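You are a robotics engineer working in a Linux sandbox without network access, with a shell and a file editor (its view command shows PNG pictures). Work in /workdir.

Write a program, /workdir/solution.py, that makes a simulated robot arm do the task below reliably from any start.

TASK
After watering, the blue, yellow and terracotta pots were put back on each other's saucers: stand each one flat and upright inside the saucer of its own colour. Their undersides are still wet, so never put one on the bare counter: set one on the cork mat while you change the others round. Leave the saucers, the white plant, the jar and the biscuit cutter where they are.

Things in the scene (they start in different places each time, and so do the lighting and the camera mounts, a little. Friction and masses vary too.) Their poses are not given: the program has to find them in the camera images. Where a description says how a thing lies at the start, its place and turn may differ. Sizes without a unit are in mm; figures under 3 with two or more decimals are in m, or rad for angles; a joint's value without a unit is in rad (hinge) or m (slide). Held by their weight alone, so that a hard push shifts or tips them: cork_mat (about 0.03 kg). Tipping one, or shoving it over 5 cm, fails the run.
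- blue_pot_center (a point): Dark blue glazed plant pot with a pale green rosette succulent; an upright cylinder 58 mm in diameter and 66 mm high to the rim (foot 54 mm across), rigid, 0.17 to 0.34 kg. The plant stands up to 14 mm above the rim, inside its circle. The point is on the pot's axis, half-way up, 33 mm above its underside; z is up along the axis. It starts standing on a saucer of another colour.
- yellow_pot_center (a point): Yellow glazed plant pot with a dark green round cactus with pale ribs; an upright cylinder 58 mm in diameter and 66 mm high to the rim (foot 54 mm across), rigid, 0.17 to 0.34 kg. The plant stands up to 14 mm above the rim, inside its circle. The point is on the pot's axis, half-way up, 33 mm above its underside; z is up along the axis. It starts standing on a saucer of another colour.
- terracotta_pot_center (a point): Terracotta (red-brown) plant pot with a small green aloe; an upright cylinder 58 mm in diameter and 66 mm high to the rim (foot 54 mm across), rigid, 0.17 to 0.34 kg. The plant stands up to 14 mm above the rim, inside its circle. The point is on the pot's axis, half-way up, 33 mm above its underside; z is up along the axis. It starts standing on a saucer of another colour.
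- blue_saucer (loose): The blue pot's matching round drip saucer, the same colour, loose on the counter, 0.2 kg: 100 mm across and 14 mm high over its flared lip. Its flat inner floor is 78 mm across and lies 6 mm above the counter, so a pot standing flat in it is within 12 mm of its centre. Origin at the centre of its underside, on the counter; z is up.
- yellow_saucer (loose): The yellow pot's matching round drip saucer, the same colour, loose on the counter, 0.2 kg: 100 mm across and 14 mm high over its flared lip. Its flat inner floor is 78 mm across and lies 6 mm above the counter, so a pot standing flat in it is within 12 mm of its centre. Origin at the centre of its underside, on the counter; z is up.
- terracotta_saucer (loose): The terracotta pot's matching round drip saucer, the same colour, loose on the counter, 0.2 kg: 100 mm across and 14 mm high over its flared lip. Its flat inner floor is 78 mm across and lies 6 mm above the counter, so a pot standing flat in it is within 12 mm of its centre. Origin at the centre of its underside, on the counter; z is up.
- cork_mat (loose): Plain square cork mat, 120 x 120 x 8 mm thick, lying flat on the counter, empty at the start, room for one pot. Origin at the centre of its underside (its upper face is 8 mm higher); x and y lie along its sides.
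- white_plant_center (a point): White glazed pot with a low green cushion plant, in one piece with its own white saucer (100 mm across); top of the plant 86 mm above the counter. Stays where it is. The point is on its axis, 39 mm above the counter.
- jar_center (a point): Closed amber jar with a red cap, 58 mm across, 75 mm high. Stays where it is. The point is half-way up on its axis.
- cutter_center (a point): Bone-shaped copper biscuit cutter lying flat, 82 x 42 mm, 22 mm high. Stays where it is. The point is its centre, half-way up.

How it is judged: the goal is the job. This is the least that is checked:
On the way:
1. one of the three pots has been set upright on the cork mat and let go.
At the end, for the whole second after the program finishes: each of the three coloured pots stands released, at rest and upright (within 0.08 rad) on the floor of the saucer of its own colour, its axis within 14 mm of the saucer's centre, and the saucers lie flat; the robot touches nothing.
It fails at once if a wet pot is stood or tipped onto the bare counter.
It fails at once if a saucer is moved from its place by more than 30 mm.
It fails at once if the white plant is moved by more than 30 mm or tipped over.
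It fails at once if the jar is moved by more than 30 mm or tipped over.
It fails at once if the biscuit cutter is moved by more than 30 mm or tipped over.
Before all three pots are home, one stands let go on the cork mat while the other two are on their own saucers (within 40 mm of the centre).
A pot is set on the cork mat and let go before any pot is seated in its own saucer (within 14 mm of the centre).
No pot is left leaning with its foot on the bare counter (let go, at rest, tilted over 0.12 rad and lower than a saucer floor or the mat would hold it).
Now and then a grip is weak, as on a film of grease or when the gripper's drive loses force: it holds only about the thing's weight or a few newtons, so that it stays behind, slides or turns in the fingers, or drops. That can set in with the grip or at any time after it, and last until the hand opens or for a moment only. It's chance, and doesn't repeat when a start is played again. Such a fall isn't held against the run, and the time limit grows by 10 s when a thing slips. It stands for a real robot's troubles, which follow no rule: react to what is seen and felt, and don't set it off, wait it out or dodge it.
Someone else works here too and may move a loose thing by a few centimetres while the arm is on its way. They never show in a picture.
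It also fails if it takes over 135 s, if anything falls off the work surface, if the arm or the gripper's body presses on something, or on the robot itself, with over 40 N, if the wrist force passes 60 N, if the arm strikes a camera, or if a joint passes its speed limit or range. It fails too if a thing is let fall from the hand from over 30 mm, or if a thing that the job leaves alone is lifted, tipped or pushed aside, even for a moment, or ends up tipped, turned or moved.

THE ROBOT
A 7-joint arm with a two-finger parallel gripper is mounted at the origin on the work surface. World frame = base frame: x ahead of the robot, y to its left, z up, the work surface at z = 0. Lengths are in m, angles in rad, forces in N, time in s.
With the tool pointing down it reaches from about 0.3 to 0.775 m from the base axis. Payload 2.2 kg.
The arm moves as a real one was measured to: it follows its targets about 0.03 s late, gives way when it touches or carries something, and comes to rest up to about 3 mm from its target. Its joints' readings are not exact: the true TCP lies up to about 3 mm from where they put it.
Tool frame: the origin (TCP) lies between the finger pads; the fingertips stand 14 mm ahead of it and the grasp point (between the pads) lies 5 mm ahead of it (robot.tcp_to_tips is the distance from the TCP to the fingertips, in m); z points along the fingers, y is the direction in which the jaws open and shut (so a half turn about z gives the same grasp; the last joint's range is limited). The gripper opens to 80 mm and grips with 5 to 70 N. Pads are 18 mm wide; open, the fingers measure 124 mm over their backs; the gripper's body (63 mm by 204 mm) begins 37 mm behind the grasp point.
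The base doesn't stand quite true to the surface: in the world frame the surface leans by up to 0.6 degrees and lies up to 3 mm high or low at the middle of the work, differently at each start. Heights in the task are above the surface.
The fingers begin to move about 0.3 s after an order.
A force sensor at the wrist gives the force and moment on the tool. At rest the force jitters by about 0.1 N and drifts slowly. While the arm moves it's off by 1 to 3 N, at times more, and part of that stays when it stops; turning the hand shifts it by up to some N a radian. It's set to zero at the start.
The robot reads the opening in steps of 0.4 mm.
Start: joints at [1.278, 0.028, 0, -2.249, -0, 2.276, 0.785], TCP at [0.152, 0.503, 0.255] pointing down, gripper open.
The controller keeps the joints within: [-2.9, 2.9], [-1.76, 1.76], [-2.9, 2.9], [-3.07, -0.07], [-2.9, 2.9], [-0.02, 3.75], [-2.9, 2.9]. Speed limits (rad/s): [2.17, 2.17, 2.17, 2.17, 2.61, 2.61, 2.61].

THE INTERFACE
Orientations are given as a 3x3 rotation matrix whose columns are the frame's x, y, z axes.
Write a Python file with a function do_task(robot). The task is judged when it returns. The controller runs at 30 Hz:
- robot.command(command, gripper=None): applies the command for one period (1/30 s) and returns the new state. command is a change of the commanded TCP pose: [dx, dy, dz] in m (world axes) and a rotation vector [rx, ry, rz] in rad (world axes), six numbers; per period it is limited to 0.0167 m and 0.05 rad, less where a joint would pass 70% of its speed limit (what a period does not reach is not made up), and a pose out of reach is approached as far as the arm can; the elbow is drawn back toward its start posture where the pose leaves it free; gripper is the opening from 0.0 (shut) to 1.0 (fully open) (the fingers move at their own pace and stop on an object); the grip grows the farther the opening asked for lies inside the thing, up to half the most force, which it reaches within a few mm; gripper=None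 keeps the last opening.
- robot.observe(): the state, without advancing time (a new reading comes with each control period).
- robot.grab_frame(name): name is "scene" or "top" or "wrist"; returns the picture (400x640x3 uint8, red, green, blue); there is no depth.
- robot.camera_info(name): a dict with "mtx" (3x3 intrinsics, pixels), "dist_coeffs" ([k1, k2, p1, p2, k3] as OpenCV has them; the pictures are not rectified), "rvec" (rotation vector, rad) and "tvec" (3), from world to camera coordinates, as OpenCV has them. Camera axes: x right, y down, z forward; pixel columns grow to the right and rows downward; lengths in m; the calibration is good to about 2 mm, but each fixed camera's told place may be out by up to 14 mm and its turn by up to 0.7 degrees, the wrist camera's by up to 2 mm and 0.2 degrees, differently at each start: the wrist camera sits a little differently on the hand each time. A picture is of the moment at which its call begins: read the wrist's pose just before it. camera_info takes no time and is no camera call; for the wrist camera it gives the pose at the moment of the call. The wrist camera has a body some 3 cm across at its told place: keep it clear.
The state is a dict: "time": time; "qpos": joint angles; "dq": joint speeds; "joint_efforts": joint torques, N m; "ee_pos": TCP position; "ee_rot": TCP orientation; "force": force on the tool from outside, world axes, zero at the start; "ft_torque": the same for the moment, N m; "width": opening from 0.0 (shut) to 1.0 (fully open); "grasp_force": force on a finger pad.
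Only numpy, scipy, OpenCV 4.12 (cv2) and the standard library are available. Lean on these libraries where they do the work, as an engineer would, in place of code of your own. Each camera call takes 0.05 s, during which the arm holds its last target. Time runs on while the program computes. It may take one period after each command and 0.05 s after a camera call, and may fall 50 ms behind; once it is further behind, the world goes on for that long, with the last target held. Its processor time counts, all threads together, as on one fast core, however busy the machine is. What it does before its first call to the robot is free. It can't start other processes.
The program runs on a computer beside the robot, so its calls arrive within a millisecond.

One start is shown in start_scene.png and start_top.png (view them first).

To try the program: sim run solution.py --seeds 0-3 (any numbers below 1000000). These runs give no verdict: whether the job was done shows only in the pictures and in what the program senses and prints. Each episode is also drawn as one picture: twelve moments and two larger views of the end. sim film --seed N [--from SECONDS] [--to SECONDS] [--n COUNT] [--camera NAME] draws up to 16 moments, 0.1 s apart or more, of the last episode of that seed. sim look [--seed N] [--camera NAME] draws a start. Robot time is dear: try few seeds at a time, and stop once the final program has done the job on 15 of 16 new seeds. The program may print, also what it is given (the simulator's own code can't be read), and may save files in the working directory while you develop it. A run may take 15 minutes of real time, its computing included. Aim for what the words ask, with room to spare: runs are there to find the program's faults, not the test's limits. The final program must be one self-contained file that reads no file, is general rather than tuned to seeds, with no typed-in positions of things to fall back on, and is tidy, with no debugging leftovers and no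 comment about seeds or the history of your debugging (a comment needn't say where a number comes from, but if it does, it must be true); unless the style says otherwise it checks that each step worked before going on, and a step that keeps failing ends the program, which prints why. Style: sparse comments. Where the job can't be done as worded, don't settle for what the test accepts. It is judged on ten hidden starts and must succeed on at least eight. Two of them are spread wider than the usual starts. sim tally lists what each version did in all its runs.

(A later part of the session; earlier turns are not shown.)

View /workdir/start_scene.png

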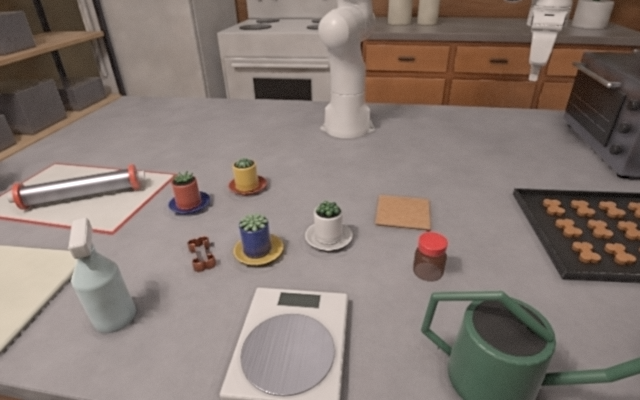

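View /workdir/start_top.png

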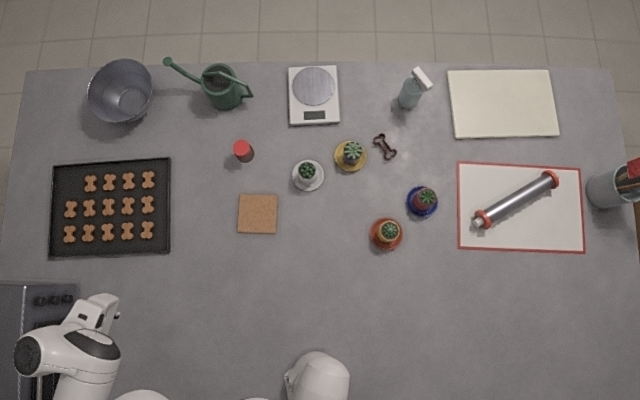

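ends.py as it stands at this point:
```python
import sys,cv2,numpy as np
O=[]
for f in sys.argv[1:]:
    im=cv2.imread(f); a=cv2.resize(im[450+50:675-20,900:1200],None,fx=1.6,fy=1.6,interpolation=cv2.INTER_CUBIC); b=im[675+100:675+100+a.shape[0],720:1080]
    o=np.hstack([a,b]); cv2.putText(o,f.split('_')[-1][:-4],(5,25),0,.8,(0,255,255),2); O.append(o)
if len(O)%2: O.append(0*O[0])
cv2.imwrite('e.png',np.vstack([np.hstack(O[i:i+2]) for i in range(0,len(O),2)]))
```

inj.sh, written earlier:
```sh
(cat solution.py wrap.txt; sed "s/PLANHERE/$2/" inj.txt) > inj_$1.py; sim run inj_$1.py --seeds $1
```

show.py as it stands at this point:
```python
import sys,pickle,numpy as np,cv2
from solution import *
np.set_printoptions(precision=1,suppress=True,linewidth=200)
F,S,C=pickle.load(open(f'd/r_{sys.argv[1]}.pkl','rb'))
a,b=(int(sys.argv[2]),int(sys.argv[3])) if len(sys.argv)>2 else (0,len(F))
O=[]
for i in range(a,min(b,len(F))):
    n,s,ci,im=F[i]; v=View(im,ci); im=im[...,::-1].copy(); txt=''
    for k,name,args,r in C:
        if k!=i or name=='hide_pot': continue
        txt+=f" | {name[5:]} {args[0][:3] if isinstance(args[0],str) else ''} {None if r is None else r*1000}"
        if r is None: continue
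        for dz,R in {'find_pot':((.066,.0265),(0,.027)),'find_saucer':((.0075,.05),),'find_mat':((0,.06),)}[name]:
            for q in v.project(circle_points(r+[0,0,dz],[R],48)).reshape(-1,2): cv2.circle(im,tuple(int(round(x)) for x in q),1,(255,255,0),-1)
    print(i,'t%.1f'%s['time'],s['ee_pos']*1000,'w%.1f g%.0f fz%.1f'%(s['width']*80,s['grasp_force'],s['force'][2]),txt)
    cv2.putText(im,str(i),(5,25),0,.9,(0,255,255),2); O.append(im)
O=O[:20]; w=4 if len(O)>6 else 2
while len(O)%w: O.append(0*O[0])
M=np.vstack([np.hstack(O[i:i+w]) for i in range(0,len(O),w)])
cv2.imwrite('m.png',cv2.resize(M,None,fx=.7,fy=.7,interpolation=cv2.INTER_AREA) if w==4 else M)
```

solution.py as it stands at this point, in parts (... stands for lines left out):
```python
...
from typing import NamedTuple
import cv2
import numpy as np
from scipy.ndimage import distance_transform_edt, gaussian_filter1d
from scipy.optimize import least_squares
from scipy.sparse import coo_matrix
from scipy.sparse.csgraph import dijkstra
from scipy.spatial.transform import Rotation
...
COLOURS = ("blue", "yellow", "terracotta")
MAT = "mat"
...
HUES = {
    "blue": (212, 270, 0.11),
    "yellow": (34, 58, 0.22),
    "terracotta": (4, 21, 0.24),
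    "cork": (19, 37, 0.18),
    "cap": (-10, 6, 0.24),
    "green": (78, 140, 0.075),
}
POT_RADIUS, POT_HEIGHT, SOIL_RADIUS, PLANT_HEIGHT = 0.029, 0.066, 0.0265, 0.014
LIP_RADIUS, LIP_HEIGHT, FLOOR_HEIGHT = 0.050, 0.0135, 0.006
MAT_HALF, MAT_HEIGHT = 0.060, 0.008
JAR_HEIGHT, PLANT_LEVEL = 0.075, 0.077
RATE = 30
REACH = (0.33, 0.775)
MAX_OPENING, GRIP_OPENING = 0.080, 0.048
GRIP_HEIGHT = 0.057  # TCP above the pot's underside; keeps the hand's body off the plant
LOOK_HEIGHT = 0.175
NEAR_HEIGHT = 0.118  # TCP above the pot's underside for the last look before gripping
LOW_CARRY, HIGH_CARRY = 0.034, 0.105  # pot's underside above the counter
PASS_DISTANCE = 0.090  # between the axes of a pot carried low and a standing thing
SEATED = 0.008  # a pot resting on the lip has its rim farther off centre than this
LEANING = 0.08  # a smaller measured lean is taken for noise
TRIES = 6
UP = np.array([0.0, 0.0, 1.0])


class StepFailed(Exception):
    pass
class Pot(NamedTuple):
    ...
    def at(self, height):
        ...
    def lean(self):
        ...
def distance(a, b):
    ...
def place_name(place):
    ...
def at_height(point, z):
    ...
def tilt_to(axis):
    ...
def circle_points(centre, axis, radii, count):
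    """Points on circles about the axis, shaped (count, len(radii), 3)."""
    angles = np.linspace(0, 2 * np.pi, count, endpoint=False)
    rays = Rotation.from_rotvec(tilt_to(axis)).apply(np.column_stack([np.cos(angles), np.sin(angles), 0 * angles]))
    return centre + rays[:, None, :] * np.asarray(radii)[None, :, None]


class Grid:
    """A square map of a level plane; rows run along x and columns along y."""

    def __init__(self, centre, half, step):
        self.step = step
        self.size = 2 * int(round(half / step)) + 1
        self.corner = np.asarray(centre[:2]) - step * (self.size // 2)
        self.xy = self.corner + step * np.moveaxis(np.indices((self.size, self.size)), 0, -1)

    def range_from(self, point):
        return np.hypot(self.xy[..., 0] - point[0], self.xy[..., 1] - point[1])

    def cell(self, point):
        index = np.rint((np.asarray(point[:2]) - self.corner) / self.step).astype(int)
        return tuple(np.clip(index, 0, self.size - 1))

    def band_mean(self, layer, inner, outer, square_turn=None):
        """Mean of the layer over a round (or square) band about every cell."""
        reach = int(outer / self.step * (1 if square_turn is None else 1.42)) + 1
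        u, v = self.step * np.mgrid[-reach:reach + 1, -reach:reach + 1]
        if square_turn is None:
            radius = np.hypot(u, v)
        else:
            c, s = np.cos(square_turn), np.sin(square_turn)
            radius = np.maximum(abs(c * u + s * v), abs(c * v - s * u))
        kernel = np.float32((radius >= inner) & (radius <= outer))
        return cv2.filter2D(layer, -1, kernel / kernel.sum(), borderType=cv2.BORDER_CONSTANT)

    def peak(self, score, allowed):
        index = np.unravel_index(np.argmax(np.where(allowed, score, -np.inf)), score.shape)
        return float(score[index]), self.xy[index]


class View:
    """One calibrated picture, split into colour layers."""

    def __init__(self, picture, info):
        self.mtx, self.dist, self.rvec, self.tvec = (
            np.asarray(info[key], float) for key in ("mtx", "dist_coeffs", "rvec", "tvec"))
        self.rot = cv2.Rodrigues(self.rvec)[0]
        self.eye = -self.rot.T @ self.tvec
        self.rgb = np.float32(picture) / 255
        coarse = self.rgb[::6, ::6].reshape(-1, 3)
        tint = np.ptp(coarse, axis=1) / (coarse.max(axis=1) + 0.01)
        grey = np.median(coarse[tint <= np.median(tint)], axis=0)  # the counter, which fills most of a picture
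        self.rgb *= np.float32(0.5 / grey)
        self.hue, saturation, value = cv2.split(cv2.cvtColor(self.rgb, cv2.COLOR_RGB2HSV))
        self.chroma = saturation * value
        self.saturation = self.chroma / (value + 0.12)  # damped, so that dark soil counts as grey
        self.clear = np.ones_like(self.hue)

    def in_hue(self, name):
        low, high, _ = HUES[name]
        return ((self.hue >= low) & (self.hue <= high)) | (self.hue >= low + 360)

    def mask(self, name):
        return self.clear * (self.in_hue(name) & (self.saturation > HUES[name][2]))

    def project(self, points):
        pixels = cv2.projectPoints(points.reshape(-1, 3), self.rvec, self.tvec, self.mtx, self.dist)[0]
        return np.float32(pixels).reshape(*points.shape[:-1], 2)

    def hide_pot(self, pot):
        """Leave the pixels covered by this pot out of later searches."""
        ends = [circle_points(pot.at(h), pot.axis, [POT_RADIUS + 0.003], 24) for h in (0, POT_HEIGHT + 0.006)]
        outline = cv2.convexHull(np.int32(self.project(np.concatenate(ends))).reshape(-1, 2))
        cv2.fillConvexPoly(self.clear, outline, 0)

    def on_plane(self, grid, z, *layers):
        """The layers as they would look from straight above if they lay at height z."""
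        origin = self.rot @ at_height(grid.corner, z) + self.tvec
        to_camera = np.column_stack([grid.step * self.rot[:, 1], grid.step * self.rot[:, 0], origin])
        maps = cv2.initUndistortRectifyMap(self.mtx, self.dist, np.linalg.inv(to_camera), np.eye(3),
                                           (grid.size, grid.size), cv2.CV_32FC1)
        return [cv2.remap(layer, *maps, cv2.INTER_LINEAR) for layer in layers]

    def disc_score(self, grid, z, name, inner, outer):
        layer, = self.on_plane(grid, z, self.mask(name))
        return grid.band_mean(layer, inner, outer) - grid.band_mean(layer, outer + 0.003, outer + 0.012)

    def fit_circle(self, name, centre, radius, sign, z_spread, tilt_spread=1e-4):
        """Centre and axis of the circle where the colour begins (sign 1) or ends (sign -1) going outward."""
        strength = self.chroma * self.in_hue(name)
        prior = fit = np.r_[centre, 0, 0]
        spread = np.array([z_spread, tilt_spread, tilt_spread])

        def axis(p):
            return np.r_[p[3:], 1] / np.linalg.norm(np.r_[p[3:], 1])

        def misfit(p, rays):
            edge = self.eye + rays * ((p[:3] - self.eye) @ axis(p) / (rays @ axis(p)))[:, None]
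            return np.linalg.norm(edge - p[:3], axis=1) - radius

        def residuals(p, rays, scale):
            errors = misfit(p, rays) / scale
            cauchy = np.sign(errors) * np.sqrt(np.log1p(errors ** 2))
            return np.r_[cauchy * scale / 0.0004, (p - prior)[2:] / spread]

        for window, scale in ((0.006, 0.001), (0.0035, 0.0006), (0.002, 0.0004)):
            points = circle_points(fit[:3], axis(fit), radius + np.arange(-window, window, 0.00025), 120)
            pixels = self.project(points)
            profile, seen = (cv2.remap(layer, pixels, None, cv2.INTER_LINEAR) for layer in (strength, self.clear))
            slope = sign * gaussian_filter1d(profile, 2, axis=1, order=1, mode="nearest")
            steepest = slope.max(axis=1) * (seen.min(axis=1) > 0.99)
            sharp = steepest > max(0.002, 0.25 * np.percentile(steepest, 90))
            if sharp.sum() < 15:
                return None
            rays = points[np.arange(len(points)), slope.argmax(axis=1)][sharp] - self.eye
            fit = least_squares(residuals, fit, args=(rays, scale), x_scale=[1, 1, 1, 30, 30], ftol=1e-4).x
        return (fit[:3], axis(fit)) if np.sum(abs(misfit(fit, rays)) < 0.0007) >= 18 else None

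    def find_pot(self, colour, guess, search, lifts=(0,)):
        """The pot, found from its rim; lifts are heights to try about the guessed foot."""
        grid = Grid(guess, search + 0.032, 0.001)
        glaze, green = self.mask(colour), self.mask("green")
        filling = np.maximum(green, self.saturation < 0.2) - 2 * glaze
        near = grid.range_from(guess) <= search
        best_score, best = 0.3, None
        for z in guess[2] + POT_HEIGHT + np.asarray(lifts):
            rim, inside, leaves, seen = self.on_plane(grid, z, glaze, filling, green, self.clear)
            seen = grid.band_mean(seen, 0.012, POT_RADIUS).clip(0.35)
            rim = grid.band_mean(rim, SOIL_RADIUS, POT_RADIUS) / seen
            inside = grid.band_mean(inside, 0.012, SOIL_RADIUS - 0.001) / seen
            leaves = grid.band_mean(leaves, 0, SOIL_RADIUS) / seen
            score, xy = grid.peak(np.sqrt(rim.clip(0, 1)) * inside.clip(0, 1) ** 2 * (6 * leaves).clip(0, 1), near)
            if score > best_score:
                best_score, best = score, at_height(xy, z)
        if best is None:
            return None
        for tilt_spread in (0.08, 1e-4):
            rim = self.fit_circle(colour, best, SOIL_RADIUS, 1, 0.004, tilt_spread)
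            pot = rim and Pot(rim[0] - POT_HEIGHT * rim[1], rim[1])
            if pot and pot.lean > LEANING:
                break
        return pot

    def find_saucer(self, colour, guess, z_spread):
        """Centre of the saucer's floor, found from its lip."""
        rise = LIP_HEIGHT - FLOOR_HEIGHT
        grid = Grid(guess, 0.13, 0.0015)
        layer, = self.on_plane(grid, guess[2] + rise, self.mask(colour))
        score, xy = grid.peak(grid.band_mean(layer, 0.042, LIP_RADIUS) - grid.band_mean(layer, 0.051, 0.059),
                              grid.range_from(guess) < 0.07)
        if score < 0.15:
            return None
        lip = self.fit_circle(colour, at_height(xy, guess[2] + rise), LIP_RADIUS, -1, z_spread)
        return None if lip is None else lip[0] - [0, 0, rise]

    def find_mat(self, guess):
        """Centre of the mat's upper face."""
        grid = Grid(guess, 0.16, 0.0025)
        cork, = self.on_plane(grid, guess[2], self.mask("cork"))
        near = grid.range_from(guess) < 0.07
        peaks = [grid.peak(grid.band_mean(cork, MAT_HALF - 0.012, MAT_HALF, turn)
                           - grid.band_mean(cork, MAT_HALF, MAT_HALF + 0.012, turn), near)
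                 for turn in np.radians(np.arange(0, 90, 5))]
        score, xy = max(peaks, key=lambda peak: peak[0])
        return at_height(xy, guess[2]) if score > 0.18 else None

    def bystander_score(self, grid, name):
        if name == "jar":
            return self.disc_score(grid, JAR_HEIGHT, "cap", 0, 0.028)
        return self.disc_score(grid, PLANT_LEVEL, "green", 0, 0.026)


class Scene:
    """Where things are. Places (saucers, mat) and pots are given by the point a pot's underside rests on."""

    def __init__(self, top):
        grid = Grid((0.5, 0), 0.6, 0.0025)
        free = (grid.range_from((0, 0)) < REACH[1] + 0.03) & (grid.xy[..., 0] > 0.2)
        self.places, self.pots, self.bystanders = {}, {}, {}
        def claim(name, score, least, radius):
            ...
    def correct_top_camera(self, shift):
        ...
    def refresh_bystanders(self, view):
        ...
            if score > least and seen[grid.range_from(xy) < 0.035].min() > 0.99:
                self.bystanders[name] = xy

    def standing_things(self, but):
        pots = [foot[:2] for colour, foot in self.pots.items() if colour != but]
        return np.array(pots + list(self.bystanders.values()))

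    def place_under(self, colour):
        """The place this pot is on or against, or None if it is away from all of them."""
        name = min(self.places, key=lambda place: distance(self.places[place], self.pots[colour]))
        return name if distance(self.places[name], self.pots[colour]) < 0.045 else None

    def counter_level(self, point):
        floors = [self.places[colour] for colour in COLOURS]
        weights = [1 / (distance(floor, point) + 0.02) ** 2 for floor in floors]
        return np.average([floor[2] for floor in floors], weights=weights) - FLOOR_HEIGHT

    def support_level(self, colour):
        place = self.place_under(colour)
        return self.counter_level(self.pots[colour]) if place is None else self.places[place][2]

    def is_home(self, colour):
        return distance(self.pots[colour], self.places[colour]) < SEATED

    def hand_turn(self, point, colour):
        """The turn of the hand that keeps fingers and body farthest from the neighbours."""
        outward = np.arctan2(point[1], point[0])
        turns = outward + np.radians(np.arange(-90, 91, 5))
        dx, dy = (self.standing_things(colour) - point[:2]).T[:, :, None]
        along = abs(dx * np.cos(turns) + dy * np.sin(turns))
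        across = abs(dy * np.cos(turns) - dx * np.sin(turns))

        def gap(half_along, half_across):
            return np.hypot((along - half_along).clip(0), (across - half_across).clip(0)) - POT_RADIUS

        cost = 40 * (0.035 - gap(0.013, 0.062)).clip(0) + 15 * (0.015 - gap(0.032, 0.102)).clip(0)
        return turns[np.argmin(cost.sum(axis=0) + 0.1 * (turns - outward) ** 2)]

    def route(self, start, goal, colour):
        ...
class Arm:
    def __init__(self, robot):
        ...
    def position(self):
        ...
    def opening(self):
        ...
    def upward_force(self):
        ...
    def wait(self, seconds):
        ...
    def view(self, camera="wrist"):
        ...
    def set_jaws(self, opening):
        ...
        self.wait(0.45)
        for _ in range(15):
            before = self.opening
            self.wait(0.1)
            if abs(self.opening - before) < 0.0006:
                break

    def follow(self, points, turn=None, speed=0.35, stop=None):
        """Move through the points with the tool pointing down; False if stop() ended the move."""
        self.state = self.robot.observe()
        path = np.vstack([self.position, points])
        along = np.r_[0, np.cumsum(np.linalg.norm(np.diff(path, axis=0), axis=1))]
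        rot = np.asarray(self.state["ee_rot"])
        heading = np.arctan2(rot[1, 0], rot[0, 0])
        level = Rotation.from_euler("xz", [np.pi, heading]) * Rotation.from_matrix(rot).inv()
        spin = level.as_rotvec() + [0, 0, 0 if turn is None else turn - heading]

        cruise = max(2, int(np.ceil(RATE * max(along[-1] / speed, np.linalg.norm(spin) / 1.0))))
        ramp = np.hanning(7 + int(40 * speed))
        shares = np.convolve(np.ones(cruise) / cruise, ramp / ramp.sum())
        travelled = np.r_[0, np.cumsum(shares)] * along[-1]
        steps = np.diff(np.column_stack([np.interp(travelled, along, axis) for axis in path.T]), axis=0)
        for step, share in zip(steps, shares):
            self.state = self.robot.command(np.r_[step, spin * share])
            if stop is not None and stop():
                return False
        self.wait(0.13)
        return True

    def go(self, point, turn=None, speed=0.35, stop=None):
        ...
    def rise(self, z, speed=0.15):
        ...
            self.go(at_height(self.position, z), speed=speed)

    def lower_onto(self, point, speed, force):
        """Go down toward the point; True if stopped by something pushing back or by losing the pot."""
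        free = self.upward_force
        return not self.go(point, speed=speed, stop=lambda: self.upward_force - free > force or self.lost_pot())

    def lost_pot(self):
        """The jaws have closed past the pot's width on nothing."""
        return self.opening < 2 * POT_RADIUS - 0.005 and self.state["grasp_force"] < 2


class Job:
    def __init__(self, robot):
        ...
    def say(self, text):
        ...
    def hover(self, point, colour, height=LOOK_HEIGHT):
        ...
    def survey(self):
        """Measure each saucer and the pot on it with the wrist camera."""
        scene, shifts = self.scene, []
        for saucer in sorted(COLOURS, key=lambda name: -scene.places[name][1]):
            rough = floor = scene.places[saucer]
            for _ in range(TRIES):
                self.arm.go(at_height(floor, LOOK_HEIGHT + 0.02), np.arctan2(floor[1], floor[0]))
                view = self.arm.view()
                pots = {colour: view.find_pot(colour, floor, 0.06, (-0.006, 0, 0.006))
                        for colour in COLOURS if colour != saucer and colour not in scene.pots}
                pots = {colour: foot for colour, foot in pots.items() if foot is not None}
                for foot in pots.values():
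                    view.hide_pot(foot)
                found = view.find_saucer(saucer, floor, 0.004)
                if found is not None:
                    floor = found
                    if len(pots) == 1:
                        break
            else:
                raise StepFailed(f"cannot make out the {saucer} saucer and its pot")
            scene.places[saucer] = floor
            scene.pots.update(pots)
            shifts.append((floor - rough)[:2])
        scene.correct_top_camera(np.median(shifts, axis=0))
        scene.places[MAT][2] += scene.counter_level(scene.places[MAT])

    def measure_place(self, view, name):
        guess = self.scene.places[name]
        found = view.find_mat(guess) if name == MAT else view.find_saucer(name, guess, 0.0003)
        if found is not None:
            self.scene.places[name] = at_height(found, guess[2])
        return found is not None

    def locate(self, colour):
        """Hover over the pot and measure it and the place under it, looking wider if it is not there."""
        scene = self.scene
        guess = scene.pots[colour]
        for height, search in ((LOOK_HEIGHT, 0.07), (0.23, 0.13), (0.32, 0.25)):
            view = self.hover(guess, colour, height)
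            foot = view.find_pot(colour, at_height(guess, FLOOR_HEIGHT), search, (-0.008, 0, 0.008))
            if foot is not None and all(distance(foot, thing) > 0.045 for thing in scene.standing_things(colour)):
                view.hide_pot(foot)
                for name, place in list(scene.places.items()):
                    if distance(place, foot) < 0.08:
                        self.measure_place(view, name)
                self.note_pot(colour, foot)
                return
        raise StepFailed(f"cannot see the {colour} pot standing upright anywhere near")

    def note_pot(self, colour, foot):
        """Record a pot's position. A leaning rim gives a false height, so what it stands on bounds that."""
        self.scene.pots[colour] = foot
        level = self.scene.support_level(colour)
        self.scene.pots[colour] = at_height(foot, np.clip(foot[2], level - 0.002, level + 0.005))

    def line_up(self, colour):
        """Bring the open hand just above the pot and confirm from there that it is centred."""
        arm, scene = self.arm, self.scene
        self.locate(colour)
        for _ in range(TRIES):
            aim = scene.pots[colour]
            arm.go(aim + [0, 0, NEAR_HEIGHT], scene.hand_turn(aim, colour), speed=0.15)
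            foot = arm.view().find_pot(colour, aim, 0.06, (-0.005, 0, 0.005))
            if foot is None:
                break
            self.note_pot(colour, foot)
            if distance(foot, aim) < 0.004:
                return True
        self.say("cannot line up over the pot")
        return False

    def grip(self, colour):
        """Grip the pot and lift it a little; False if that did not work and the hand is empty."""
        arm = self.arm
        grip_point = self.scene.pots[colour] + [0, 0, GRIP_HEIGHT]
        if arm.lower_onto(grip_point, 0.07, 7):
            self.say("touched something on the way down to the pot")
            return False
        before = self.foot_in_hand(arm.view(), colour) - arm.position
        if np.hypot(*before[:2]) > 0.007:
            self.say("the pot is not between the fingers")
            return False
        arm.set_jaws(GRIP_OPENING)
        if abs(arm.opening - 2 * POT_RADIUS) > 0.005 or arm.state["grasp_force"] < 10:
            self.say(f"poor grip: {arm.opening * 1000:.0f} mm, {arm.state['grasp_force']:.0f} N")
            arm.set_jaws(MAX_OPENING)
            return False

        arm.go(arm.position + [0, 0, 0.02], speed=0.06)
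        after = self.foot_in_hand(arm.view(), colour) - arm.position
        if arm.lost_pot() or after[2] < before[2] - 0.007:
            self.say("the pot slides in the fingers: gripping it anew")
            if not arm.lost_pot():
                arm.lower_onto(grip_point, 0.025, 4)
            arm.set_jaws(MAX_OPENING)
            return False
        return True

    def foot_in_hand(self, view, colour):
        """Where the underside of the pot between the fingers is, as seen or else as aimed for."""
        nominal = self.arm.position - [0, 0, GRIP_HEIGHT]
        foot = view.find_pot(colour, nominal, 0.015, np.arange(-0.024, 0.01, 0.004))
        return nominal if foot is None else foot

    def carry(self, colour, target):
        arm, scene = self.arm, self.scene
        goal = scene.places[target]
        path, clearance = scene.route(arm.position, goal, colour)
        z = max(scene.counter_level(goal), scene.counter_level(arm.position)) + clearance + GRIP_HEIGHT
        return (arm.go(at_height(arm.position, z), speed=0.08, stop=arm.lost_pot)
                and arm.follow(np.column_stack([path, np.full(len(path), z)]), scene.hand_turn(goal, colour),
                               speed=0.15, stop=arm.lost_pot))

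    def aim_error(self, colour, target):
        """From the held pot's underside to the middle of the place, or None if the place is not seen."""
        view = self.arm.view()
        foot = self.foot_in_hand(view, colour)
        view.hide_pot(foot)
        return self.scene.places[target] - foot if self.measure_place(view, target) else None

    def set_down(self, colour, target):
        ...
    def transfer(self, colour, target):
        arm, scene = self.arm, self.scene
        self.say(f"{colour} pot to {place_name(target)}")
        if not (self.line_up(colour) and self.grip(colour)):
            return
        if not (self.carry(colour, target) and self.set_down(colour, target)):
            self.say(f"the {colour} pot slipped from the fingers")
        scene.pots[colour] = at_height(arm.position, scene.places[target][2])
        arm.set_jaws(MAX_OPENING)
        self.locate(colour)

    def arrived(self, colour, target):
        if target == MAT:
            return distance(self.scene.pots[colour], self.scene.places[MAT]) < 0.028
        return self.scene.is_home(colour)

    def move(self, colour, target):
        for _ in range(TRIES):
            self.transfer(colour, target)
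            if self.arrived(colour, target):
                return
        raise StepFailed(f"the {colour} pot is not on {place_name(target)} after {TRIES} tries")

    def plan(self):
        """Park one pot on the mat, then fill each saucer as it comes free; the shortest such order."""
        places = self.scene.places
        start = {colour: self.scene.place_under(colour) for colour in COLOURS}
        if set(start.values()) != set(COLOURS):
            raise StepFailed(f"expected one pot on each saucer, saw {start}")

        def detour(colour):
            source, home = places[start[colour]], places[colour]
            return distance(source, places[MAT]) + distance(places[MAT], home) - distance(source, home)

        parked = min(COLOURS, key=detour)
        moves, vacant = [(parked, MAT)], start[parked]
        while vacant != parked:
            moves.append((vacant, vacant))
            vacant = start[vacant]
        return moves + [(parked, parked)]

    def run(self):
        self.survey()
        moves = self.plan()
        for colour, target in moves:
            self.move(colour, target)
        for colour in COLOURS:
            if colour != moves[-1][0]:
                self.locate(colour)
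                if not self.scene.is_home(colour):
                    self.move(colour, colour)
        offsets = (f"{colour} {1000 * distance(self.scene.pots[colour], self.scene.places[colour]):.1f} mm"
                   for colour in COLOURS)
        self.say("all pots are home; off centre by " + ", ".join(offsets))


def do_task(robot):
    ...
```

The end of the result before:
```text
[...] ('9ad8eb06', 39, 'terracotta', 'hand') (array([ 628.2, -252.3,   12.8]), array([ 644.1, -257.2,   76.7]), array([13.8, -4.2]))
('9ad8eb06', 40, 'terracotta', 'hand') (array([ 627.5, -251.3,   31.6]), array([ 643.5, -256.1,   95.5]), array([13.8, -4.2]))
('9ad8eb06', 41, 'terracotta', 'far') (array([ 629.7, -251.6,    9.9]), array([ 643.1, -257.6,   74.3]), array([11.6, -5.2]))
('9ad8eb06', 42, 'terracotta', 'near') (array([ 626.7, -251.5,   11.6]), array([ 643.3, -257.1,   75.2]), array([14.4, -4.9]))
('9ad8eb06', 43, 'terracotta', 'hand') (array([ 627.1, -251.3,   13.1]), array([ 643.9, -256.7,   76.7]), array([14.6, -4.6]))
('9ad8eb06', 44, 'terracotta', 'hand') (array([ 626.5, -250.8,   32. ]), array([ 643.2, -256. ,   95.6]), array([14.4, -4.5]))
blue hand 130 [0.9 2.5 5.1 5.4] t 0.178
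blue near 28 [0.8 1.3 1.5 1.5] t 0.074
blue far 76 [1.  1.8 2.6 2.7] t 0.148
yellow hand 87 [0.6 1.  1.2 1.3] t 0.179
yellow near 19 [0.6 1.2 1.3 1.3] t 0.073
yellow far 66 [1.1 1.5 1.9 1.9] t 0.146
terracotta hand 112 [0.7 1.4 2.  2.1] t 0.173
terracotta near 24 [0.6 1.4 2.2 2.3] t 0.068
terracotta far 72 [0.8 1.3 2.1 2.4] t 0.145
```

```bash
cd /workdir; python3 - <<'E'
s=open('solution.py').read()
def rep(a,b):
    global s
    assert s.count(a)==1,a
    s=s.replace(a,b)
def between(a,b,new):
    global s
    i=s.index(a); j=s.index(b,i); s=s[:i]+new+s[j:]
rep("LEANING = 0.08","LEANING = 0.105")
rep("SEATED = 0.008  # a pot resting on the lip has its rim farther off centre than this\n","SEATED = 0.008\n")
rep('''"""Where things are. Places (saucers, mat) and pots are given by the point a pot's underside rests on."""''','''"""Where things are. A place (saucer or mat) is given by the point a pot's foot should rest on."""''')
rep("[foot[:2] for colour, foot in self.pots.items()","[pot.at(POT_HEIGHT / 2)[:2] for colour, pot in self.pots.items()")
between("    def place_under","    def counter_level",'''    def saucer_under(self, colour):
        return min(COLOURS, key=lambda saucer: distance(self.places[saucer], self.pots[colour].foot))

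''')
between("    def support_level","    def hand_turn",'''    def stands_on(self, colour, place):
        pot = self.pots[colour]
        return pot.lean < LEANING and distance(pot.foot, self.places[place]) < (0.028 if place == MAT else SEATED)

''')
between("    def follow(","    def lost_pot",'''    def follow(self, points, turn=None, speed=0.35, stop=None, axis=UP):
        """Move through the points, ending with the tool pointing down the axis; False if stop() ended it."""
        self.state = self.robot.observe()
        path = np.vstack([self.position, points])
        along = np.r_[0, np.cumsum(np.linalg.norm(np.diff(path, axis=0), axis=1))]
        rot = np.asarray(self.state["ee_rot"])
        tilt = tilt_to(-rot[:, 2])
        forward = Rotation.from_rotvec(-tilt).apply(rot[:, 0])
        heading = np.arctan2(forward[1], forward[0])
        swing, spin = tilt_to(axis) - tilt, 0 if turn is None else turn - heading

        seconds = max(along[-1] / speed, abs(spin) / 1.0, np.linalg.norm(swing) / 0.4)
        ramp = np.hanning(7 + int(40 * speed))
        progress = np.r_[0, np.cumsum(np.convolve(np.ones(int(RATE * seconds) + 2), ramp))]
        progress /= progress[-1]
        places = np.column_stack([np.interp(progress * along[-1], along, values) for values in path.T])
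        poses = (Rotation.from_rotvec(tilt + np.outer(progress, swing))
                 * Rotation.from_rotvec(np.outer(progress * spin, UP)))
        for command in np.hstack([np.diff(places, axis=0), (poses[1:] * poses[:-1].inv()).as_rotvec()]):
            self.state = self.robot.command(command)
            if stop is not None and stop():
                return False
        self.wait(0.13)
        return True

    def go(self, point, turn=None, speed=0.35, stop=None, axis=UP):
        return self.follow([point], turn, speed, stop, axis)

    def rise(self, z, speed=0.15):
        self.state = self.robot.observe()
        if self.position[2] < z - 0.005:
            self.go(at_height(self.position, z), speed=speed)

    def lower_onto(self, point, speed, force, axis=UP):
        """Go down toward the point; True if stopped by something pushing back or by losing the pot."""
        free = self.upward_force
        return not self.go(point, speed=speed, axis=axis,
                           stop=lambda: self.upward_force - free > force or self.lost_pot())

''')
rep('''                pots = {colour: foot for colour, foot in pots.items() if foot is not None}
                for foot in pots.values():
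                    view.hide_pot(foot)
''','''                pots = {colour: pot for colour, pot in pots.items() if pot is not None}
                for pot in pots.values():
                    view.hide_pot(pot)
''')
between("    def locate(","    def carry(",'''    def locate(self, colour):
        """Hover over the pot and measure it and the place under it, looking wider if it is not there."""
        scene = self.scene
        guess = scene.pots[colour].foot
        guess = at_height(guess, scene.counter_level(guess) + FLOOR_HEIGHT)
        for height, search in ((LOOK_HEIGHT, 0.07), (0.23, 0.13), (0.32, 0.25)):
            view = self.hover(guess, colour, height)
            pot = view.find_pot(colour, guess, search, (-0.008, 0, 0.008))
            if pot and all(distance(pot.foot, thing) > 0.045 for thing in scene.standing_things(colour)):
                scene.pots[colour] = pot
                view.hide_pot(pot)
                for name, place in list(scene.places.items()):
                    if distance(place, pot.foot) < 0.08:
                        self.measure_place(view, name)
                return
        raise StepFailed(f"cannot see the {colour} pot's rim anywhere near; it may lie on its side")

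    def line_up(self, colour):
        """Bring the open hand just above the pot, on its axis, and confirm that from there."""
        arm, scene = self.arm, self.scene
        self.locate(colour)
        for _ in range(TRIES):
            aim = scene.pots[colour]
            arm.go(aim.at(NEAR_HEIGHT), scene.hand_turn(aim.foot, colour), speed=0.15, axis=aim.axis)
            pot = arm.view().find_pot(colour, aim.at(POT_HEIGHT) - POT_HEIGHT * UP, 0.06, (-0.005, 0, 0.005))
            if pot is None:
                break
            scene.pots[colour] = pot
            if distance(pot.at(POT_HEIGHT), aim.at(POT_HEIGHT)) < 0.004:
                return True
        self.say("cannot line up over the pot")
        return False

    def pot_in_hand(self, view, colour):
        """The pot between the fingers, as seen or else as aimed for."""
        axis = -np.asarray(self.arm.state["ee_rot"])[:, 2]
        nominal = Pot(self.arm.position - GRIP_HEIGHT * axis, axis)
        return view.find_pot(colour, nominal.at(POT_HEIGHT) - POT_HEIGHT * UP, 0.015,
                             np.arange(-0.024, 0.01, 0.004)) or nominal

    def grip(self, colour):
        """Grip the pot and lift it a little; False if that did not work and the hand is empty."""
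        arm, pot = self.arm, self.scene.pots[colour]

        def offset():
            return self.pot_in_hand(arm.view(), colour).at(GRIP_HEIGHT) - arm.position

        if arm.lower_onto(pot.at(GRIP_HEIGHT), 0.07, 7, pot.axis):
            self.say("touched something on the way down to the pot")
            return False
        before = offset()
        if np.linalg.norm(before) > 0.008:
            self.say("the pot is not between the fingers")
            return False
        arm.set_jaws(GRIP_OPENING)
        if abs(arm.opening - 2 * POT_RADIUS) > 0.005 or arm.state["grasp_force"] < 10:
            self.say(f"poor grip: {arm.opening * 1000:.0f} mm, {arm.state['grasp_force']:.0f} N")
            arm.set_jaws(MAX_OPENING)
            return False

        arm.go(arm.position + 0.02 * UP, speed=0.06, axis=pot.axis)
        if offset()[2] < before[2] - 0.006 or arm.lost_pot():
            self.say("the pot slides in the fingers: gripping it anew")
            if not arm.lost_pot():
                arm.lower_onto(pot.at(GRIP_HEIGHT), 0.025, 4, pot.axis)
            arm.set_jaws(MAX_OPENING)
            return False
        return True

''')
rep('''        foot = self.foot_in_hand(view, colour)
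        view.hide_pot(foot)
        return self.scene.places[target] - foot if''','''        pot = self.pot_in_hand(view, colour)
        view.hide_pot(pot)
        return self.scene.places[target] - pot.foot if''')
rep("scene.pots[colour] = at_height(arm.position, scene.places[target][2])","scene.pots[colour] = Pot(arm.position - GRIP_HEIGHT * UP)")
between("    def arrived(","    def move(","")
rep("self.arrived(colour, target)","self.scene.stands_on(colour, target)")
rep("self.scene.is_home(colour)","self.scene.stands_on(colour, colour)")
rep('''self.scene.place_under(colour) for colour in COLOURS}
        if set(start.values()) != set(COLOURS):
            raise StepFailed(f"expected one pot on each saucer, saw {start}")
''','''self.scene.saucer_under(colour) for colour in COLOURS}
        if set(start.values()) != set(COLOURS):
            raise StepFailed(f"expected one pot on each saucer, saw {start}")
''')
rep('''        offsets = (f"{colour} {1000 * distance(self.scene.pots[colour], self.scene.places[colour]):.1f} mm"
                   for colour in COLOURS)
''','''        offsets = (f"{colour} {1000 * distance(pot.foot, self.scene.places[colour]):.1f} mm"
                   for colour, pot in self.scene.pots.items())
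''')
rep("circle_points(fit[:3], axis(fit)","circle_points(fit[:3], axis(fit)")
open('solution.py','w').write(s)
E
sed -i 's/None if r is None else np.array(r)))/None if r is None else np.array(r)))/; s/tuple(np.array(x) if isinstance(x,np.ndarray) else x for x in a)/tuple(np.array(x) if isinstance(x,(np.ndarray,Pot)) else x for x in a)/' wrap.txt
python3 - <<'E'
s=open('/workdir/show.py').read()
s=s.replace("""        txt+=f" | {name[5:]}""","""        ax=UP
        if r is not None and r.ndim==2: r,ax=r; txt+=f' lean{np.degrees(ax[:2])}' if ax[2]<.999 else ''
        txt+=f" | {name[5:]}""").replace("circle_points(r+[0,0,dz],[R],48)","circle_points(r+dz*ax,ax,[R],48)")
open('/workdir/show.py','w').write(s)
E
bash inj.sh 3 "{0:('goal',.1,59,4),3:('start',.1,59,4),6:('lower',.035,59,4)}" > o1 &
bash inj.sh 4 "{0:('time',1.75,59,4),2:('goal',.08,59,4),4:('goal',.09,59,4),6:('start',.05,57.9,1)}" > o2; wait; cat o1 o2
```

```text
seed 3: ran (99.52 s, 3.66 s of it while the program computed)
  peaks (forces smoothed over 0.04 s; joint_speed as a share of its limit): {'wrist_N': 5.81, 'joint_speed': 0.42}; upsets: ['cork_mat was moved 25 mm at 4.2 s']
  printed:
       6.7 s  terracotta pot to the cork mat
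       INJECT ('goal', 0.1, 59, 4) 15.1
      15.7 s  the terracotta pot slipped from the fingers
      18.5 s  terracotta pot to the cork mat
      30.2 s  blue pot to the blue saucer
      48.0 s  yellow pot to the yellow saucer
       INJECT ('start', 0.1, 59, 4) 56.3
      56.9 s  the yellow pot slipped from the fingers
      59.6 s  yellow pot to the yellow saucer
      64.6 s  the pot slides in the fingers: gripping it anew
      66.8 s  yellow pot to the yellow saucer
      79.1 s  terracotta pot to the terracotta saucer
       INJECT ('lower', 0.035, 59, 4) 88.2
      98.0 s  all pots are home; off centre by blue 0.5 mm, yellow 1.3 mm, terracotta 2.9 mm
    log 65a351b8
seed 3 drawn, picture: /workdir/pics/film_20_3.png
1 run
seed 4: ran (94.21 s, 4.06 s of it while the program computed)
  peaks (forces smoothed over 0.04 s; joint_speed as a share of its limit): {'wrist_N': 6.44, 'joint_speed': 0.51}
  printed:
       5.7 s  blue pot to the cork mat
       INJECT ('time', 1.75, 59, 4) 11.3
      11.8 s  the blue pot slipped from the fingers
      14.6 s  blue pot to the cork mat
      27.1 s  yellow pot to the yellow saucer
       INJECT ('goal', 0.08, 59, 4) 37.7
      38.2 s  the yellow pot slipped from the fingers
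      41.0 s  yellow pot to the yellow saucer
      52.0 s  terracotta pot to the terracotta saucer
       INJECT ('goal', 0.09, 59, 4) 59.0
      63.3 s  terracotta pot to the terracotta saucer
      74.2 s  blue pot to the blue saucer
       INJECT ('start', 0.05, 57.9, 1) 81.9
      92.5 s  all pots are home; off centre by yellow 1.4 mm, terracotta 1.4 mm, blue 1.3 mm
    log f6313dc3
seed 4 drawn, picture: /workdir/pics/film_21_4.png
1 run
```

```bash
cd /workdir; python3 show.py f6313dc3 4 100 | cut -c1-170 | sed -n 1,50p;  python3 show.py 65a351b8 28 50 | cut -c1-170; python3 ends.py pics/film_20_3.png pics/film_21_4.png
```

View /workdir/m.png

```text
4 t7.0 [ 673.2 -100.6  175.5] w80.2 g0 fz0.1  | pot blu [ 673.5 -101.4    5.6] | saucer yel [ 673.5 -104.3    4.2]
5 t8.0 [ 674.1 -101.4  123.6] w80.2 g0 fz-0.2  | pot blu [ 674.2 -101.1    7.7]
6 t9.4 [ 674.4 -101.2   64.9] w80.2 g0 fz0.6  | pot blu [ 674.7 -100.6    8.8]
7 t11.0 [ 673.8 -101.1   83.9] w56.9 g35 fz-2.1  | pot blu [ 673.9 -101.6   28.2]
8 t14.6 [ 674.3 -101.2  175.1] w80.2 g0 fz0.2  | pot blu [668.  -94.9   5.2] | saucer yel [ 673.6 -104.3    4.1]
9 t15.7 [668.4 -95.4 174.4] w80.2 g0 fz0.4  | pot blu [668.  -94.9   5.1] | saucer yel [ 673.7 -104.3    4.3]
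10 t16.7 [667.8 -94.8 123.1] w80.2 g0 fz0.2  | pot blu [668.7 -94.8   7.4]
11 t18.1 [668.8 -94.8  64.4] w80.2 g0 fz0.7  | pot blu [669.2 -94.4   8.7]
12 t19.7 [668.3 -94.6  83.5] w56.6 g35 fz-1.9  | pot blu [668.3 -95.1  27.7]
13 t22.0 [ 535.8 -190.6   89.1] w56.6 g35 fz-1.8  | pot blu [ 535.9 -191.    33.2] | mat  [ 541.  -191.3    5.9]
14 t22.9 [ 541.6 -191.4   75.7] w56.6 g35 fz-1.8  | pot blu [ 541.6 -191.8   19.8] | mat  [ 541.  -191.3    5.9]
15 t24.0 [ 540.5 -191.    66.9] w56.6 g35 fz2.6  | pot blu [ 540.7 -191.5   11. ] | mat  [ 541.  -191.3    5.9]
16 t27.1 [ 540.8 -191.1  175.4] w80.2 g0 fz-0.3  | pot blu [ 539.3 -192.3    7.7] | mat  [ 541.  -193.8    5.9]
17 t29.4 [426.5 247.1 174.8] w80.2 g0 fz-0.1  | pot yel [426.8 247.9   2.9] | saucer ter [428.9 247.3   3.9]
18 t30.4 [427.6 248.  120.5] w80.2 g0 fz-0.2  | pot yel [426.9 248.5   5.6]
19 t31.7 [426.9 248.6  62.8] w80.2 g0 fz0.4  | pot yel [427.2 249.2   7.6]
20 t33.2 [426.5 248.4  82.3] w56.9 g35 fz-2.3  | pot yel [427.4 248.3  27.4]
21 t41.0 [ 670.2 -104.2  175.1] w80.2 g0 fz-0.0  | pot yel [670.6 -95.9   4.2] | saucer yel [ 672.9 -104.4    4.1]
22 t42.0 [671.2 -96.  174.7] w80.2 g0 fz-0.0  | pot yel [670.7 -96.    4.1] | saucer yel [ 673.1 -104.6    4.2]
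23 t43.0 [670.3 -96.  122. ] w80.2 g0 fz-0.3  | pot yel [670.9 -95.5   5.8]
24 t44.4 [671.  -95.6  62.9] w80.2 g0 fz0.3  | pot yel [671.4 -95.2   7.7]
25 t46.0 [670.4 -95.5  81.8] w56.9 g35 fz-2.0  | pot yel [670.4 -96.1  26.6]
26 t47.3 [ 673.2 -104.    88.8] w56.9 g35 fz-2.2  | pot yel [ 673.2 -104.6   33.7] | saucer yel [ 673.  -103.7    4.9]
27 t48.2 [ 673.8 -103.4   73.2] w56.9 g35 fz-1.6  | pot yel [ 673.7 -104.    18. ] | saucer yel [ 672.9 -103.5    5. ]
28 t49.0 [ 672.  -103.1   62.9] w56.9 g35 fz4.4  | pot yel [ 671.9 -103.6    7.8] | saucer yel [ 673.  -103.4    5.1]
29 t52.0 [ 672.3 -103.2  175.5] w80.2 g0 fz0.0  | pot yel [ 671.5 -104.5    4.3] | saucer yel [ 672.9 -104.5    4. ]
30 t53.7 [466.7  88.4 174.9] w80.2 g0 fz-0.0  | pot ter [466.2  88.7   3.4] | saucer blu [463.1  90.9   3.3]
31 t54.7 [466.5  88.9 121.1] w80.2 g0 fz0.1  | pot ter [466.6  89.3   6. ]
32 t56.0 [466.5  89.3  63. ] w80.2 g0 fz-0.0  | pot ter [466.8  89.6   7.4]
33 t57.6 [465.9  89.1  82.2] w56.9 g35 fz-3.7  | pot ter [466.4  88.5  26.6]
34 t59.9 [429.5 246.2  88.2] w56.6 g35 fz-3.2  | pot ter [430.  246.2  13.3] | saucer ter [427.2 249.8   4.8]
35 t60.5 [428.2 247.7  84.7] w56.6 g35 fz0.9  | pot ter [428.7 247.6   9.7] | saucer ter [427.3 249.8   4.9]
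36 t63.3 [428.3 247.8 174.9] w80.2 g0 fz-0.0  | pot ter [430.7 241.9   4.3] | saucer ter [427.7 249.4   4. ]
37 t64.3 [431.1 242.1 174.7] w80.2 g0 fz0.2  | pot ter [430.6 242.    4.3] | saucer ter [427.5 249.4   3.9]
38 t65.3 [430.3 242.2 122. ] w80.2 g0 fz0.2  | pot ter [430.6 242.5   6.3]
39 t66.7 [430.6 242.6  63.3] w80.2 g0 fz0.1  | pot ter [430.7 242.9   7.6]
40 t68.3 [430.  242.1  82.4] w56.9 g35 fz-3.2  | pot ter [430.5 241.8  26.7]
41 t69.6 [426.9 249.4  89.1] w56.9 g35 fz-3.1  | pot ter [427.3 249.1  33.3] | saucer ter [427.4 249.8   4.9]
42 t70.4 [428.2 250.3  72.8] w56.9 g35 fz-2.9  | pot ter [428.6 250.   17.1] | saucer ter [427.3 249.8   4.9]
43 t71.2 [426.3 249.7  63.4] w56.9 g35 fz9.1  | pot ter [426.8 249.3   7.7] | saucer ter [427.4 249.8   5. ]
44 t74.2 [426.6 249.8 175.2] w80.2 g0 fz0.1  | pot ter [426.9 248.4   4.4] | saucer ter [427.7 249.4   3.9]
45 t76.4 [ 539.  -191.3  173.9] w80.2 g0 fz0.3  | pot blu [ 539.4 -192.2    8.1] | mat  [ 541.  -191.3    5.9]
46 t77.6 [ 539.6 -192.1  126.4] w80.2 g0 fz0.3  | pot blu [ 540.1 -192.    10.3]
47 t79.0 [ 540.2 -191.9   67.4] w80.2 g0 fz0.4  | pot blu [ 540.8 -191.6   11.4]
48 t80.7 [ 539.8 -191.7   86.8] w56.6 g35 fz-2.1  | pot blu [ 540.2 -192.3   30.8]
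49 t83.9 [462.7  89.7  89.9] w56.6 g35 fz-2.3  | pot blu [463.1  89.3  33.6] | saucer blu [463.1  91.5   4.3]
50 t84.8 [463.1  91.4  72.7] w56.6 g35 fz-1.8  | pot blu [463.5  91.1  16.4] | saucer blu [463.1  91.5   4.4]
51 t85.7 [462.3  91.3  64.5] w56.6 g35 fz5.0  | pot blu [462.8  90.9   8.2] | saucer blu [463.   91.5   4.4]
52 t88.7 [462.6  91.3 175.1] w80.2 g0 fz0.1  | pot blu [462.6  90.    6. ] | saucer blu [463.4  91.    3.4]
53 t90.4 [ 671.7 -103.8  174.1] w80.2 g0 fz-0.6  | pot yel [ 671.5 -104.5    4.3] | saucer yel [ 672.9 -104.5    4.1]
28 t54.8 [591.1 284.6  80.3] w56.6 g35 fz-3.6  | pot yel [591.6 284.2  25.7]
29 t59.6 [426.7 355.  175. ] w80.2 g0 fz-0.2  | pot yel [417.9 358.3   1.4] | saucer yel [409.  363.7   0.7]
30 t60.6 [418.4 358.5 174.4] w80.2 g0 fz-0.5  | pot yel [418.1 358.5   1.6] | saucer yel [409.3 363.9   0.8]
31 t61.6 [417.8 358.4 119.6] w80.2 g0 fz-0.1  | pot yel [418.  358.7   3.2]
32 t63.0 [418.  358.7  60.2] w80.2 g0 fz0.1  | pot yel [417.9 359.2   5.1]
33 t64.6 [418.1 359.1  80.4] w56.6 g16 fz0.2  | pot yel [418.6 358.4   4.3]
34 t68.9 [418.3 358.8 175.4] w80.2 g0 fz-0.4  | pot yel [418.8 358.    1.5] | saucer yel [409.9 363.4   0.8]
35 t70.0 [418.9 358.3 118.9] w80.2 g0 fz-0.1  | pot yel [418.6 358.3   3.3]
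36 t71.3 [418.6 358.3  60.3] w80.2 g0 fz-0.1  | pot yel [418.5 358.7   5.1]
37 t72.9 [418.  357.8  79.2] w56.6 g35 fz-3.2  | pot yel [418.6 357.5  24. ]
38 t74.3 [410.4 363.9  85.2] w56.6 g35 fz-3.2  | pot yel [410.9 363.5  29.9] | saucer yel [410.2 363.3   1.9]
39 t75.1 [409.8 363.5  70.4] w56.6 g35 fz-2.8  | pot yel [410.3 363.1  15.1] | saucer yel [410.1 363.4   2. ]
40 t76.1 [408.9 363.2  60.2] w56.6 g35 fz1.4  | pot yel [409.5 362.9   5. ] | saucer yel [410.  363.3   2.1]
41 t79.1 [409.2 363.3 175.3] w80.2 g0 fz-0.5  | pot yel [409.8 362.1   1.4] | saucer yel [410.7 363.    0.9]
42 t80.9 [474.7  67.5 175. ] w80.2 g0 fz-0.1  | pot ter [475.5  67.5   2.6] | mat  [476.1  65.9   3.3]
43 t82.1 [476.4  67.9 120. ] w80.2 g0 fz-0.3  | pot ter [475.5  67.7   4.3]
44 t83.4 [475.4  67.7  61.4] w80.2 g0 fz-0.3  | pot ter [475.7  68.1   6.3]
45 t85.0 [475.1  67.6  81.1] w56.9 g35 fz-1.8  | pot ter [475.6  67.   26.3]
46 t88.0 [591.6 286.7  87.2] w56.9 g35 fz-2.2  | pot ter [592.1 286.1  32.2] | saucer ter [590.7 287.9   3.8]
47 t88.8 [590.6 288.3  72. ] w56.6 g35 fz-2.2  | pot ter [589.  286.8   6.7] | saucer ter [590.8 287.7   4. ]
48 t89.2 [590.2 288.3  71.7] w56.6 g35 fz2.1  | pot ter [588.7 286.8   6.4] | saucer ter [590.8 287.7   4.1]
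49 t92.1 [590.5 288.5 175.4] w80.2 g0 fz-0.1  | pot ter [589.  285.4   2.7] | saucer ter [591.4 287.    2.9]
```

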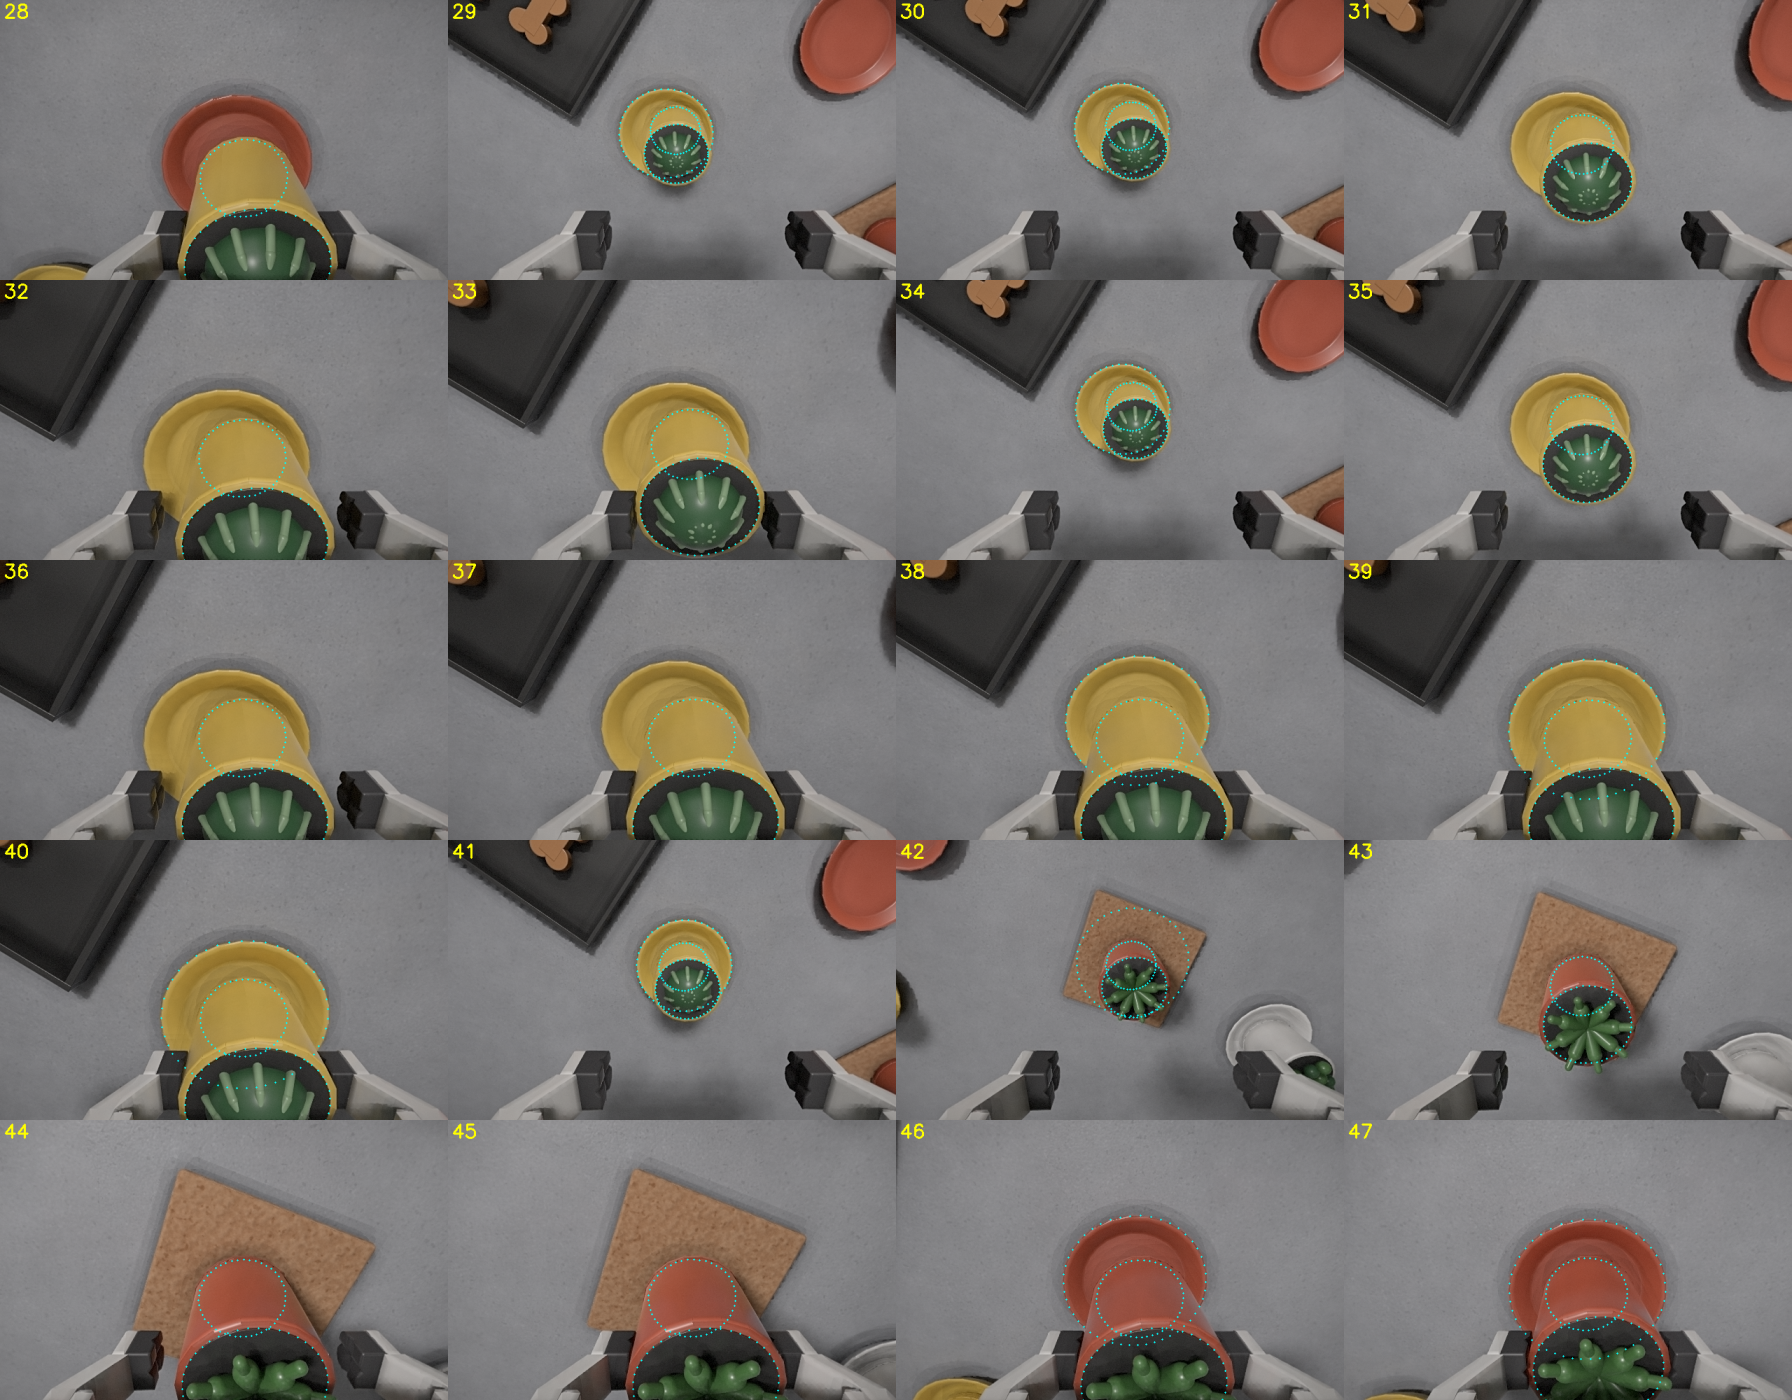

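```bash
cd /workdir; python3 - <<'E'
import pickle,numpy as np
F,S,C=pickle.load(open('d/r_65a351b8.pkl','rb'))
for s,g in S:
    if 63.2<s['time']<66.3 and round(s['time']*30)%3==0: print('%.2f z%.1f w%.1f g%.1f'%(s['time'],s['ee_pos'][2]*1e3,s['width']*80,s['grasp_force']),np.round(s['force'],1),g)
E
cat > lean.txt <<'E'

_OFF={1:(0.0,0.031,0),3:(-0.03,0,0),5:(-0.045,-0.048,0)}
_k={'n':-1}
_sd=Job.set_down; _ae=Job.aim_error
def _s(self,c,t):
    _k['n']+=1
    if _k['n'] in _OFF: print('   OFFSET',_OFF[_k['n']])
    return _sd(self,c,t)
def _a(self,c,t):
    e=_ae(self,c,t); return None if e is None else e+_OFF.get(_k['n'],0)
Job.set_down=_s; Job.aim_error=_a
E
cat solution.py wrap.txt lean.txt > lean.py; sim run lean.py --seeds 6
```

```text
63.21 z60.2 w80.2 g0.0 [ 0.3 -0.5 -0. ] None
63.31 z60.2 w80.2 g0.0 [ 0.4 -0.7 -0.1] None
63.41 z60.2 w80.2 g0.0 [ 0.3 -0.7  0. ] None
63.51 z60.2 w76.8 g0.0 [ 0.3 -0.2  0. ] None
63.61 z60.2 w67.8 g0.0 [ 0.3 -0.6 -0.1] None
63.71 z60.2 w57.7 g0.6 [-0.5  0.7  0.3] None
63.81 z60.2 w56.6 g35.0 [ 0.3 -0.5  0.2] None
63.91 z60.2 w56.9 g21.0 [ 0.4 -0.4 -0.2] None
64.01 z60.4 w56.9 g16.2 [ 0.4 -0.6 -1.7] None
64.11 z62.8 w56.9 g16.1 [ 0.6 -1.4 -2.4] None
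64.21 z69.2 w56.9 g16.1 [ 1.  -1.  -1.5] None
64.31 z75.5 w56.9 g16.1 [ 0.9 -0.5 -1.9] None
64.41 z79.5 w56.6 g16.1 [ 0.2 -0.9 -1. ] None
64.51 z80.4 w56.6 g16.1 [ 0.3 -0.4  0.4] None
64.61 z80.4 w56.6 g16.1 [-0.  -0.4  0.5] None
seed 6: ran (104.38 s, 4.73 s of it while the program computed)
  peaks (forces smoothed over 0.04 s; joint_speed as a share of its limit): {'wrist_N': 7.96, 'joint_speed': 0.58}
  printed:
       6.0 s  terracotta pot to the cork mat
      19.8 s  blue pot to the blue saucer
       OFFSET (0.0, 0.031, 0)
      34.6 s  blue pot to the blue saucer
      46.1 s  yellow pot to the yellow saucer
       OFFSET (-0.03, 0, 0)
      60.0 s  yellow pot to the yellow saucer
      71.8 s  terracotta pot to the terracotta saucer
       OFFSET (-0.045, -0.048, 0)
      86.5 s  terracotta pot to the terracotta saucer
     102.9 s  all pots are home; off centre by terracotta 1.9 mm, blue 0.4 mm, yellow 1.4 mm
    log 79996210
seed 6 drawn, picture: /workdir/pics/film_22_6.png
1 run
```

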